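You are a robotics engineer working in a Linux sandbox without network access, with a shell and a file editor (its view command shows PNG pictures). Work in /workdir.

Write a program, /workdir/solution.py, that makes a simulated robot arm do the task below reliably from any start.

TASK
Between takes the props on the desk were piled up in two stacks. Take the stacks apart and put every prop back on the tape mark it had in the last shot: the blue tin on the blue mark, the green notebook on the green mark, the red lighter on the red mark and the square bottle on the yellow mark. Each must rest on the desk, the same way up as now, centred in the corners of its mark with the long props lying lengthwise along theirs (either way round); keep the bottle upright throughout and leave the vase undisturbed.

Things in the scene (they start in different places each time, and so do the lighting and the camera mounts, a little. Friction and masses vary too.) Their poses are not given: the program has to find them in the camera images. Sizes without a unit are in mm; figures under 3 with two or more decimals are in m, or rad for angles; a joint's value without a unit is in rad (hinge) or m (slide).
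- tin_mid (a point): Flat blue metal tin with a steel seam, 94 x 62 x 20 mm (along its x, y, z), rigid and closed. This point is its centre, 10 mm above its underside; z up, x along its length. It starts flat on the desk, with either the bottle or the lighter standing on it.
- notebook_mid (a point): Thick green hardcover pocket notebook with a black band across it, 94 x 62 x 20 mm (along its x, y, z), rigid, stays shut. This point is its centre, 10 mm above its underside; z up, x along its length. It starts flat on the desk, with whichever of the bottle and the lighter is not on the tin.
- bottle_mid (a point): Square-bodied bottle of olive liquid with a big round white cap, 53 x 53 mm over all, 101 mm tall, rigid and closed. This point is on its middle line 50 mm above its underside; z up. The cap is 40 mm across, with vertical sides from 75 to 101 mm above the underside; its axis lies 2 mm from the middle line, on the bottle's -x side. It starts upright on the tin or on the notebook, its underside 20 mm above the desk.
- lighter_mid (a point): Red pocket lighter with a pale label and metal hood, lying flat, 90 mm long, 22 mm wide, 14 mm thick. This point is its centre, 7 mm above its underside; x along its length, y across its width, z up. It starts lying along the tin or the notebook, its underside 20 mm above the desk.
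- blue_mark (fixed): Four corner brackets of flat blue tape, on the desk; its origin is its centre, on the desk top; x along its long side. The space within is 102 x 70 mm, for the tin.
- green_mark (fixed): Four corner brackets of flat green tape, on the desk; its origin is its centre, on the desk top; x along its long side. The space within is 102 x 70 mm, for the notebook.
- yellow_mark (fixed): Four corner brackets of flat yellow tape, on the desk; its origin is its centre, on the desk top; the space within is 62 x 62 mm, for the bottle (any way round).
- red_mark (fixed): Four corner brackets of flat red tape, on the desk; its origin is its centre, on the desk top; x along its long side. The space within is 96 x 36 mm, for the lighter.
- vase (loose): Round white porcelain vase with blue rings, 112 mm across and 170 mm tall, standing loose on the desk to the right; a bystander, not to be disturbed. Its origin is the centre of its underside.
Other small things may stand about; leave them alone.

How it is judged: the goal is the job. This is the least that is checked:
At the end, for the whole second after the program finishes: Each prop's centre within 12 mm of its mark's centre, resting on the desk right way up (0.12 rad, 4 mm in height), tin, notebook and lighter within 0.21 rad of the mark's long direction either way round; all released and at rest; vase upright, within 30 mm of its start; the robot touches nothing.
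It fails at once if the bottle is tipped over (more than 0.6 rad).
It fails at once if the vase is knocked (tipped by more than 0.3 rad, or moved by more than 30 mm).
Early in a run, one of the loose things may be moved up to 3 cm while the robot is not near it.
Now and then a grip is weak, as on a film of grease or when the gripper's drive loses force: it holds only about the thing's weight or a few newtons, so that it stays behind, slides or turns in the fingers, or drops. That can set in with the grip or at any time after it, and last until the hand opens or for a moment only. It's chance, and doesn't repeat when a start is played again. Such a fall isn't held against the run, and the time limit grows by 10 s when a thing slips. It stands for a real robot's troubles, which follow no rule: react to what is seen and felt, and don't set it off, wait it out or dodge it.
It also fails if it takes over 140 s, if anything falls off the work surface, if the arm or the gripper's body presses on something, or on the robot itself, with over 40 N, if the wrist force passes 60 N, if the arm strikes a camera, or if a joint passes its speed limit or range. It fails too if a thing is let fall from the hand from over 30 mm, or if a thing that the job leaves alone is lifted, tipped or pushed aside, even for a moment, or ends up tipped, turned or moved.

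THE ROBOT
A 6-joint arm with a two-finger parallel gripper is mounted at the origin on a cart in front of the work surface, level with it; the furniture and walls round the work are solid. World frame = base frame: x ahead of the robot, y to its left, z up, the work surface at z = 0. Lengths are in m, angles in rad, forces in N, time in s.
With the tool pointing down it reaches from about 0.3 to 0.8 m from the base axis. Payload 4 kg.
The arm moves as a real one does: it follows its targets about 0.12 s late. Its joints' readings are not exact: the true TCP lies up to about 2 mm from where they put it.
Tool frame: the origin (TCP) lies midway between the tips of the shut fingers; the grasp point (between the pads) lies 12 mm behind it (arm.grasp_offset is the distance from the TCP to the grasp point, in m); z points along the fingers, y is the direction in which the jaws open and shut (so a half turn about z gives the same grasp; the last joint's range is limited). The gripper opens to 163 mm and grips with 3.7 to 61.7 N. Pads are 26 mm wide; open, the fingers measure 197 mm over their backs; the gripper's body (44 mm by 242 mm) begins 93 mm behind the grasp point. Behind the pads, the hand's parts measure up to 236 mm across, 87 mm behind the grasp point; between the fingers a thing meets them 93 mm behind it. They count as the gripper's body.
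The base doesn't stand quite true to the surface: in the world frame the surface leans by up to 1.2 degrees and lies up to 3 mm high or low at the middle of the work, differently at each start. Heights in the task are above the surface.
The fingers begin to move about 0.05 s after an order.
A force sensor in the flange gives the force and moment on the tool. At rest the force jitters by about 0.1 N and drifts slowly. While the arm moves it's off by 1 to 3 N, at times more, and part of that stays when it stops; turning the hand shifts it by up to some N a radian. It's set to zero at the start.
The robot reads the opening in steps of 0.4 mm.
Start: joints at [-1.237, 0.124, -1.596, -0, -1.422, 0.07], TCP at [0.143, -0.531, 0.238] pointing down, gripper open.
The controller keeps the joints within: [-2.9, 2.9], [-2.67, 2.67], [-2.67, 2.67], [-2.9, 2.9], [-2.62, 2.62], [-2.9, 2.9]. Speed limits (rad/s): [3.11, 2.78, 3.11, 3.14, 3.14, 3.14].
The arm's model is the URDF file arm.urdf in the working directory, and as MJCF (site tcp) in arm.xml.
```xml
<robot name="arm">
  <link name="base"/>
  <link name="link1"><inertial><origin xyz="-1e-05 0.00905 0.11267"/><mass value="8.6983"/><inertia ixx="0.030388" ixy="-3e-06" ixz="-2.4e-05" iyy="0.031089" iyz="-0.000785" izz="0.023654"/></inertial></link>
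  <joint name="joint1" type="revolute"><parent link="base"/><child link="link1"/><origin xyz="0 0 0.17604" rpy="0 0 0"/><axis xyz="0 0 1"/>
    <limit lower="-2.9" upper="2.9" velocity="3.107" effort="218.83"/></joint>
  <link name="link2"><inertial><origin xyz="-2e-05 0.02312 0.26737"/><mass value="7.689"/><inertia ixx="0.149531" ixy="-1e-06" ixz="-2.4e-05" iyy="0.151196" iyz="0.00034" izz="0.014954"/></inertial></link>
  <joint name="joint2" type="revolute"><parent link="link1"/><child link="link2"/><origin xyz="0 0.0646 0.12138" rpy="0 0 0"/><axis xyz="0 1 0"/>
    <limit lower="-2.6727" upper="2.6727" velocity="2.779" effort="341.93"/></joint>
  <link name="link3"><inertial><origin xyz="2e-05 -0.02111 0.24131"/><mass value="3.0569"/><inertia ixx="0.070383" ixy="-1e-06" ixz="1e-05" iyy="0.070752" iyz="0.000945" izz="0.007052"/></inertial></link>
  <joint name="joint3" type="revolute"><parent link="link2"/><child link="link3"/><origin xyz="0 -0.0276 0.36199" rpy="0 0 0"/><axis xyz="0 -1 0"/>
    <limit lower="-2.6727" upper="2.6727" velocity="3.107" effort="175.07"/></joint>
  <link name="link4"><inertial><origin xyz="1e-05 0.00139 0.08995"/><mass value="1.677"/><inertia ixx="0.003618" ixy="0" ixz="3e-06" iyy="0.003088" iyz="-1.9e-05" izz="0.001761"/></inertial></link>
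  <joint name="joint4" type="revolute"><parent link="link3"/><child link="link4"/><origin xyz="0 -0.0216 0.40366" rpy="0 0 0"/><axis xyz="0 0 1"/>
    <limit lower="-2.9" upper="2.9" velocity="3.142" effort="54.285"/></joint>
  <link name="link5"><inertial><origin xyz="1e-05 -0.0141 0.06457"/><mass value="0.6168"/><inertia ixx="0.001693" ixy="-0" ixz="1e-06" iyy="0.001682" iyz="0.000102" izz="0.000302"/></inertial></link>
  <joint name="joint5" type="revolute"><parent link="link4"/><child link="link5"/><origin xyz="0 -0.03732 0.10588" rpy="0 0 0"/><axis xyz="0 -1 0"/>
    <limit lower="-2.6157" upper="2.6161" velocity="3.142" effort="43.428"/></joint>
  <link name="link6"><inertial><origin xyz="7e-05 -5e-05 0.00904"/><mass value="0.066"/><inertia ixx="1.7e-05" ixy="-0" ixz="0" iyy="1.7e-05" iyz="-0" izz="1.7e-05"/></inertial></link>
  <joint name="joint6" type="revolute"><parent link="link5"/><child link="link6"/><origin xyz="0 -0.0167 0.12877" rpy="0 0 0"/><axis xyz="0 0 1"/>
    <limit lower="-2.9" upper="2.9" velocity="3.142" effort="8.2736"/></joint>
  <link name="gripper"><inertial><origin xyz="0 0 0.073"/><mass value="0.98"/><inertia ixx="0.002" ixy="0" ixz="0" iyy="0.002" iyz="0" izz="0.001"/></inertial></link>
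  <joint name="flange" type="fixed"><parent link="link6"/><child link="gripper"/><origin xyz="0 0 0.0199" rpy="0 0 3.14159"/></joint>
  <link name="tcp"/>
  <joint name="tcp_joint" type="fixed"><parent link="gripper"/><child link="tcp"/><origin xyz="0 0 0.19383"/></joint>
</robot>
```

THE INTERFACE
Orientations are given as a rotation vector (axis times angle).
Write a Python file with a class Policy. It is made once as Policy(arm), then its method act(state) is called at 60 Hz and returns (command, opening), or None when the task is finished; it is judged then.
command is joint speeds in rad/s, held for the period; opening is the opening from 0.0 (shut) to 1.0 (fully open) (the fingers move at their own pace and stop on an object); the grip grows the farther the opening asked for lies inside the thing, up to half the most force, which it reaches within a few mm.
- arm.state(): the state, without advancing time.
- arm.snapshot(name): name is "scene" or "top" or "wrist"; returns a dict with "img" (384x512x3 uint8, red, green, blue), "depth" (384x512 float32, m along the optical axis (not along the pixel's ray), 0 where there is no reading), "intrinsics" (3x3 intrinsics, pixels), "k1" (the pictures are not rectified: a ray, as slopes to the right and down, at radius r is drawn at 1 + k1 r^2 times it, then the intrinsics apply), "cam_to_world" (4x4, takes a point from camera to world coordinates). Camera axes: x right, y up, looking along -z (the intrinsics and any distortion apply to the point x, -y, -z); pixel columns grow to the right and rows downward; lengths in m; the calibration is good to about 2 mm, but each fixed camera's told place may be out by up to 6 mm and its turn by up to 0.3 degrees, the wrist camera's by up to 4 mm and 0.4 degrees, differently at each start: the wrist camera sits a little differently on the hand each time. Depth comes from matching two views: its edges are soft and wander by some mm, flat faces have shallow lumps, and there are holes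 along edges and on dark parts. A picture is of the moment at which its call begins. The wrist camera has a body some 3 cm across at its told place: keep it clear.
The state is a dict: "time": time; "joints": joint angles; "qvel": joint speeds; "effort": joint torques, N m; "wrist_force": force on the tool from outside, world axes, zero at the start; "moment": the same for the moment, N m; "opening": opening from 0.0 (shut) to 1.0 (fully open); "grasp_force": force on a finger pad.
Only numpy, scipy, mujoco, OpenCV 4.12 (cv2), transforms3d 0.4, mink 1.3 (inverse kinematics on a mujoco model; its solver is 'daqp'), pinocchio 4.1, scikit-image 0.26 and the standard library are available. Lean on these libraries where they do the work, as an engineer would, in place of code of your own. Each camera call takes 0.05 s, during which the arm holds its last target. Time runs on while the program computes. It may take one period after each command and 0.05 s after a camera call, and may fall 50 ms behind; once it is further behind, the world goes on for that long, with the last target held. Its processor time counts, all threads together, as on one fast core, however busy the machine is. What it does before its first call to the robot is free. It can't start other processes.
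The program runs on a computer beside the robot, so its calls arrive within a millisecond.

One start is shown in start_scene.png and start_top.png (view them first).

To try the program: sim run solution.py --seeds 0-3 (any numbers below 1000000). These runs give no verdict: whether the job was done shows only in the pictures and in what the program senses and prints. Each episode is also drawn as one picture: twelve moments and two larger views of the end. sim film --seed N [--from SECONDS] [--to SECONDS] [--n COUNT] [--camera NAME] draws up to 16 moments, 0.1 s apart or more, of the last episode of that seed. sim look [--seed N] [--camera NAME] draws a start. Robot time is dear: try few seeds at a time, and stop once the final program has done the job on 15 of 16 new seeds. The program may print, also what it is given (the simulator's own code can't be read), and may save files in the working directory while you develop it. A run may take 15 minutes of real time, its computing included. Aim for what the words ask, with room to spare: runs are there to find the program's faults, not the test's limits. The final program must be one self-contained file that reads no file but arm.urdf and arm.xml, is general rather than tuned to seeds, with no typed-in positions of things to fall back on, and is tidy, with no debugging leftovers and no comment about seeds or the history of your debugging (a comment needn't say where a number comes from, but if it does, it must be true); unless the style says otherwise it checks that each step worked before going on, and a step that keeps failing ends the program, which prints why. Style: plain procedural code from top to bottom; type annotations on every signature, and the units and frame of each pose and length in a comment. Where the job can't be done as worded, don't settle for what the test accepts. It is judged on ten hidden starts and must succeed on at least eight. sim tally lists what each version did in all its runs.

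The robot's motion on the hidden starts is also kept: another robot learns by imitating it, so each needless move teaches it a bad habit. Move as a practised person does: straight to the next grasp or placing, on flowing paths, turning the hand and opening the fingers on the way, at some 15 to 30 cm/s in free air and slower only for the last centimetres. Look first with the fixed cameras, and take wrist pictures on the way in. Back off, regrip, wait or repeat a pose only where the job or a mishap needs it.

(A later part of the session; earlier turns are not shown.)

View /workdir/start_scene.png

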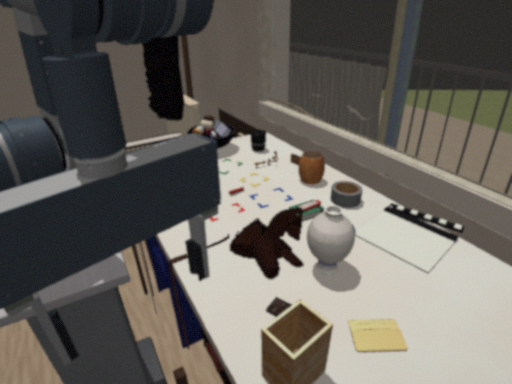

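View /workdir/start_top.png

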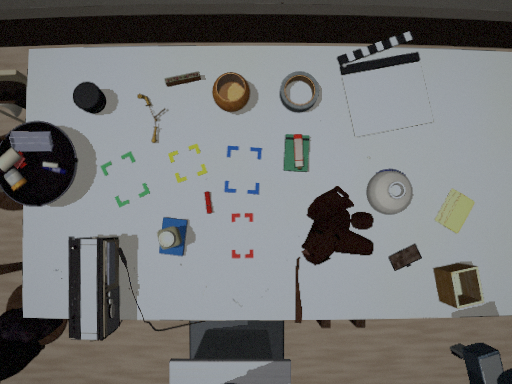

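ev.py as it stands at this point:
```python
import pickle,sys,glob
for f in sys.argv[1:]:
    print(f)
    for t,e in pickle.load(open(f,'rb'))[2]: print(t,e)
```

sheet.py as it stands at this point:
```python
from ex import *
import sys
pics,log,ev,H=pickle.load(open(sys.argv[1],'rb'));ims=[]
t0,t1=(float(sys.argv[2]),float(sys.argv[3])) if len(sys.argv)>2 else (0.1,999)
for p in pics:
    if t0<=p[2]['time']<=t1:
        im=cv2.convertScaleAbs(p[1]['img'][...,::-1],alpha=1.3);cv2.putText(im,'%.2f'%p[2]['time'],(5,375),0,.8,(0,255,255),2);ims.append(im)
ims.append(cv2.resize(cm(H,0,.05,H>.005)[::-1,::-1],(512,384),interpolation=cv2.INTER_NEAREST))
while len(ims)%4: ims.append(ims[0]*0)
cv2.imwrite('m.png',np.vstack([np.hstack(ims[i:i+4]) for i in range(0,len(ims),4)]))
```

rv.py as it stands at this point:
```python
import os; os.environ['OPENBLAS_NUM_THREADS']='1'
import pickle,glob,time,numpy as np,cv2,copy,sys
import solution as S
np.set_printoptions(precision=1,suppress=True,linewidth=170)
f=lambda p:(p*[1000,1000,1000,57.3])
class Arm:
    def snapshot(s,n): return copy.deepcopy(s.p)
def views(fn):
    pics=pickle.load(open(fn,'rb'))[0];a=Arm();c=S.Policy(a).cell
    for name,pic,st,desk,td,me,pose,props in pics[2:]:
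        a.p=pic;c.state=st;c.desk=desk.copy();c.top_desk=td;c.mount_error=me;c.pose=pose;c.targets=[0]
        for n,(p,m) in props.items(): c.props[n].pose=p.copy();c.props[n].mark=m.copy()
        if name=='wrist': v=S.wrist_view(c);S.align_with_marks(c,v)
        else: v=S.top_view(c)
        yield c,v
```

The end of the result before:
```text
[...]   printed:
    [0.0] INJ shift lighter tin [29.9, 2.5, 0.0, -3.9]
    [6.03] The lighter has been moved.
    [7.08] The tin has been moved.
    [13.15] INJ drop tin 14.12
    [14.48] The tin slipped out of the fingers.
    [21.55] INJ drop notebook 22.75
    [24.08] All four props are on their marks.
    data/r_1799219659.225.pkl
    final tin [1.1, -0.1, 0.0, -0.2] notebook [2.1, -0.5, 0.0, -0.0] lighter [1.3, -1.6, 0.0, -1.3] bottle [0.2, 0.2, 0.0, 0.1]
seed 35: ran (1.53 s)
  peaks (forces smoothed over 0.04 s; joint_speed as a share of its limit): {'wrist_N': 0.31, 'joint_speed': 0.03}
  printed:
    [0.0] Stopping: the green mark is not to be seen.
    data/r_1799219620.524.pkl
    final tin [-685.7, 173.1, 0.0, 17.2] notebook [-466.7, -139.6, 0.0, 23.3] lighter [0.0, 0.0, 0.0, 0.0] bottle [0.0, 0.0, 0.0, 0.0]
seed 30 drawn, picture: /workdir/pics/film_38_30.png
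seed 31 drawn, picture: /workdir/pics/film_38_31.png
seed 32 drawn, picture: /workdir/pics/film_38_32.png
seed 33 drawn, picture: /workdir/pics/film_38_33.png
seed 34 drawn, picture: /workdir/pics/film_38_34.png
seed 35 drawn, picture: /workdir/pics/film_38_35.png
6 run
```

```bash
cd /workdir; python ev.py data/r_1799219605.218.pkl | awk '$1>19'; python ev.py data/r_1799219613.739.pkl | grep bottle;  python ev.py data/r_1799219618.619.pkl | awk '$1>19'; python sheet.py data/r_1799219605.218.pkl 19 30; python - <<'E'
from rv import *
pics=pickle.load(open('data/r_1799219620.524.pkl','rb'))[0];a=Arm();c=S.Policy(a).cell;a.p=pics[1][1];c.state=pics[1][2];v=S.top_view(c)
col,h=S.patch_at(v,S.REACH_CENTRE,250,.0015);g=S.tint(col,'green')
cm=lambda x:cv2.applyColorMap(np.clip(np.nan_to_num(x)*255,0,255).astype('uint8'),cv2.COLORMAP_TURBO)
cv2.imwrite('m2.png',np.hstack([np.clip(col[...,::-1]*170,0,255).astype('uint8'),cm(g/.6),cm(h/.02)]));print(v.white)
E
```

View /workdir/m2.png

View /workdir/m.png

```text
data/r_1799219605.218.pkl
19.69 load notebook [0.9, 0.0, 6.2, 0.0] [-0.7, 0.0, 0.2, 0.0] droop 0.5 age 0.4 desk [-6.7 -1.  -1.8]
20.24 The notebook slipped out of the fingers.
21.12    find notebook [500.0, -32.3, 0.0, -18.4] d [7.9, 1.0, 0.0, 2.0] seen 0.94 tomark [10.9, 1.6, 0.0, 2.0]
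21.12    find tin [653.6, -24.5, 0.0, 24.8] d [0.2, 1.0, 0.0, -0.0] seen 0.69 tomark [0.9, 0.3, 0.0, -0.2]
21.12    find notebook [500.0, -32.3, 0.0, -18.4] d [-0.0, -0.0, 0.0, -0.0] seen 0.95 tomark [10.9, 1.6, 0.0, 2.0]
21.12    find tin [653.5, -24.5, 0.0, 24.8] d [0.1, 0.9, 0.0, -0.0] seen 0.70 tomark [0.8, 0.2, 0.0, -0.3]
22.36    find notebook [499.7, -32.3, 0.0, -18.6] d [-0.3, 0.0, 0.0, -0.1] seen 0.87 tomark [10.6, 1.6, 0.0, 1.8]
22.52 grasp notebook True w 61.8 F 30.8 [0.4, -0.0, 5.9, -0.0] rel [0.4, 0.3, 5.9, 0.2]
22.52 load notebook [0.4, -0.0, 5.9, -0.0] [0.1, -0.0, 0.2, 0.0] droop 0.0 age 0.4 desk [-7.5 -1.1 -1.8]
22.59 release hand-z minus grip-z -0.2 target 1.2 dF [-0.2  0.4 -0.1] F 30.8 track [-0.9, 0.4, -1.3, 0.1]
22.76    find notebook [498.9, -31.5, 0.0, -18.9] d [-0.5, 0.5, 0.0, -0.6] seen 0.86 tomark [9.8, 2.4, 0.0, 1.4]
22.76 The notebook is not square on its mark; placing it again.
23.32    find notebook [498.9, -31.6, 0.0, -18.8] d [0.1, -0.1, 0.0, 0.1] seen 0.88 tomark [9.8, 2.3, 0.0, 1.6]
23.49 grasp notebook True w 61.8 F 30.8 [-0.2, 0.0, 6.0, -0.0] rel [-0.2, -0.5, 6.0, -0.2]
23.49 load notebook [-0.2, 0.0, 6.0, -0.0] [-0.4, 0.0, 0.2, 0.0] droop 0.0 age 0.4 desk [-7.5 -1.2 -1.7]
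23.56 release hand-z minus grip-z -0.2 target 0.1 dF [-0.1 -0.1 -0.1] F 30.8 track [-0.5, 0.0, -0.3, -0.0]
23.73    find notebook [499.5, -32.1, 0.0, -19.0] d [0.4, 0.1, 0.0, -0.0] seen 0.81 tomark [10.4, 1.8, 0.0, 1.4]
23.73 The notebook is not square on its mark; placing it again.
24.29    find notebook [499.1, -32.0, 0.0, -18.8] d [-0.4, 0.1, 0.0, 0.1] seen 0.88 tomark [10.0, 1.9, 0.0, 1.5]
24.46 grasp notebook True w 61.8 F 30.8 [1.2, 0.0, 7.1, 0.0] rel [1.3, 0.5, 7.1, -0.1]
24.46 load notebook [1.2, 0.0, 7.1, 0.0] [-0.2, 0.0, 0.1, 0.0] droop 0.0 age 0.4 desk [-7.5 -1.1 -1.8]
24.52 release hand-z minus grip-z -0.1 target -0.2 dF [ 0.1 -0.1  0. ] F 30.8 track [0.2, -0.0, 0.1, -0.0]
24.69    find notebook [499.2, -31.7, 0.0, -19.1] d [-0.3, 0.0, 0.0, -0.2] seen 0.86 tomark [10.1, 2.3, 0.0, 1.2]
24.69    find tin [652.9, -25.1, 0.0, 24.5] d [-0.6, 0.4, 0.0, -0.3] seen 0.31 tomark [0.1, -0.4, 0.0, -0.6]
24.69 The notebook is not square on its mark; placing it again.
25.26    find notebook [499.8, -31.5, 0.0, -19.1] d [0.6, 0.1, 0.0, -0.0] seen 0.89 tomark [10.7, 2.4, 0.0, 1.2]
25.43 grasp notebook True w 61.8 F 30.8 [-0.5, 0.0, 6.0, 0.0] rel [-0.5, -0.2, 6.0, 0.0]
25.43 load notebook [-0.5, 0.0, 6.0, 0.0] [0.7, 0.0, 0.2, 0.0] droop 0.0 age 0.4 desk [-7.5 -1.1 -1.8]
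25.49 release hand-z minus grip-z -0.2 target 0.6 dF [-0.1 -0.   0.1] F 30.8 track [-1.0, 0.2, -0.8, 0.0]
25.66    find notebook [499.2, -31.6, 0.0, -19.1] d [0.2, 0.0, 0.0, -0.1] seen 0.88 tomark [10.1, 2.4, 0.0, 1.1]
25.66 The notebook is not square on its mark; placing it again.
25.66 Stopping: the notebook is not on its mark after 5 tries.
0.0    find bottle [456.0, 155.8, 20.0, 9.0] d [-7.0, 2.4, 0.0, 0.0] seen 0.75 tomark 
0.0 INJ shift bottle notebook [25.8, 15.3, 0.0, -5.7]
7.39    find bottle [458.4, 153.9, 20.0, 0.3] d [-23.4, -17.2, 0.0, -3.0] seen 0.60 tomark 
8.28    find bottle [458.1, 156.4, 20.0, 0.7] d [-0.3, 2.5, 0.0, 0.4] seen 0.96 tomark 
8.44 grasp bottle True w 40.0 F 30.6 [-1.5, -0.1, 79.1, 2.6] rel [-0.3, -3.2, 79.1, 2.6]
9.47 load bottle [-1.5, -0.1, 79.1, 2.6] [1.5, 0.2, 0.9, 0.2] droop 0.6 age 10.3 desk [-0.2 -9.5 -3.7]
10.43    find bottle [644.4, 285.2, 0.0, -12.7] d [0.4, 4.0, 0.0, 0.6] seen 0.94 tomark [0.8, 4.5, 0.0, 0.7]
11.62    find bottle [644.8, 285.2, 0.0, -16.4] d [0.4, 0.0, 0.0, -3.7] seen 0.57 tomark [1.3, 4.5, 0.0, -3.0]
14.94    find bottle [644.5, 282.3, 0.0, -16.0] d [0.1, -2.9, 0.0, -3.3] seen 0.67 tomark [1.0, 1.5, 0.0, -2.6]
14.94    find bottle [644.3, 282.3, 0.0, -15.0] d [-0.1, -2.9, 0.0, -2.3] seen 0.65 tomark [0.9, 1.6, 0.0, -1.6]
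22.86    find bottle [640.6, 284.4, 0.0, -12.7] d [-3.7, -0.8, 0.0, 0.0] seen 1.00 tomark [-2.8, 3.6, 0.0, 0.8]
data/r_1799219618.619.pkl
19.25 load tin [0.4, -0.0, 6.3, -0.0] [0.6, -0.0, 0.3, 0.0] droop 0.3 age 6.2 desk [ 0.8  0.9 -5.5]
19.78 The tin slipped out of the fingers.
20.67    find tin [635.8, 121.7, 0.0, -23.8] d [3.6, -0.6, 0.0, -1.1] seen 0.98 tomark [3.5, 2.6, 0.0, -0.9]
20.67    find lighter [668.5, -32.9, 0.0, -9.6] d [-0.2, 1.1, 0.0, 1.1] seen 0.88 tomark [0.3, 1.1, 0.0, 1.0]
21.4    find notebook [616.4, 270.2, 0.0, 3.2] d [-2.3, 0.2, 0.0, 0.8] seen 0.62 tomark 
21.4    find tin [635.9, 120.6, 0.0, -23.8] d [0.1, -1.0, 0.0, -0.0] seen 0.91 tomark [3.6, 1.5, 0.0, -0.9]
22.42    find notebook [615.5, 270.7, 0.0, 2.3] d [-0.9, 0.5, 0.0, -0.9] seen 0.96 tomark 
22.58 grasp notebook True w 61.8 F 30.8 [0.3, -0.0, 5.7, -0.0] rel [0.3, -1.1, 5.7, 0.9]
23.98 load notebook [0.3, -0.0, 5.7, -0.0] [0.2, -0.0, 0.3, 0.0] droop 0.2 age 5.8 desk [ 0.4  1.3 -5.8]
24.82 release hand-z minus grip-z 1.1 target -1.4 dF [0.1 0.5 0.1] F 30.8 track [0.6, 0.1, 2.5, 0.0]
24.98    find notebook [478.6, -24.8, 0.0, 13.6] d [-0.4, 0.0, 0.0, -0.4] seen 0.95 tomark [0.3, 0.1, 0.0, -0.4]
25.93    find tin [635.9, 122.2, 0.0, -24.4] d [0.1, 0.6, 0.0, -0.6] seen 0.98 tomark [3.6, 3.1, 0.0, -1.5]
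25.93    find lighter [669.4, -34.0, 0.0, -8.5] d [0.7, -0.0, 0.0, 2.2] seen 0.79 tomark [1.2, -0.0, 0.0, 2.1]
25.93    find bottle [677.8, -172.0, 0.0, -4.5] d [-2.2, 2.3, 0.0, 0.0] seen 0.79 tomark [-1.8, 3.5, 0.0, -1.1]
25.93 All four props are on their marks.
[157. 161. 156.]
```

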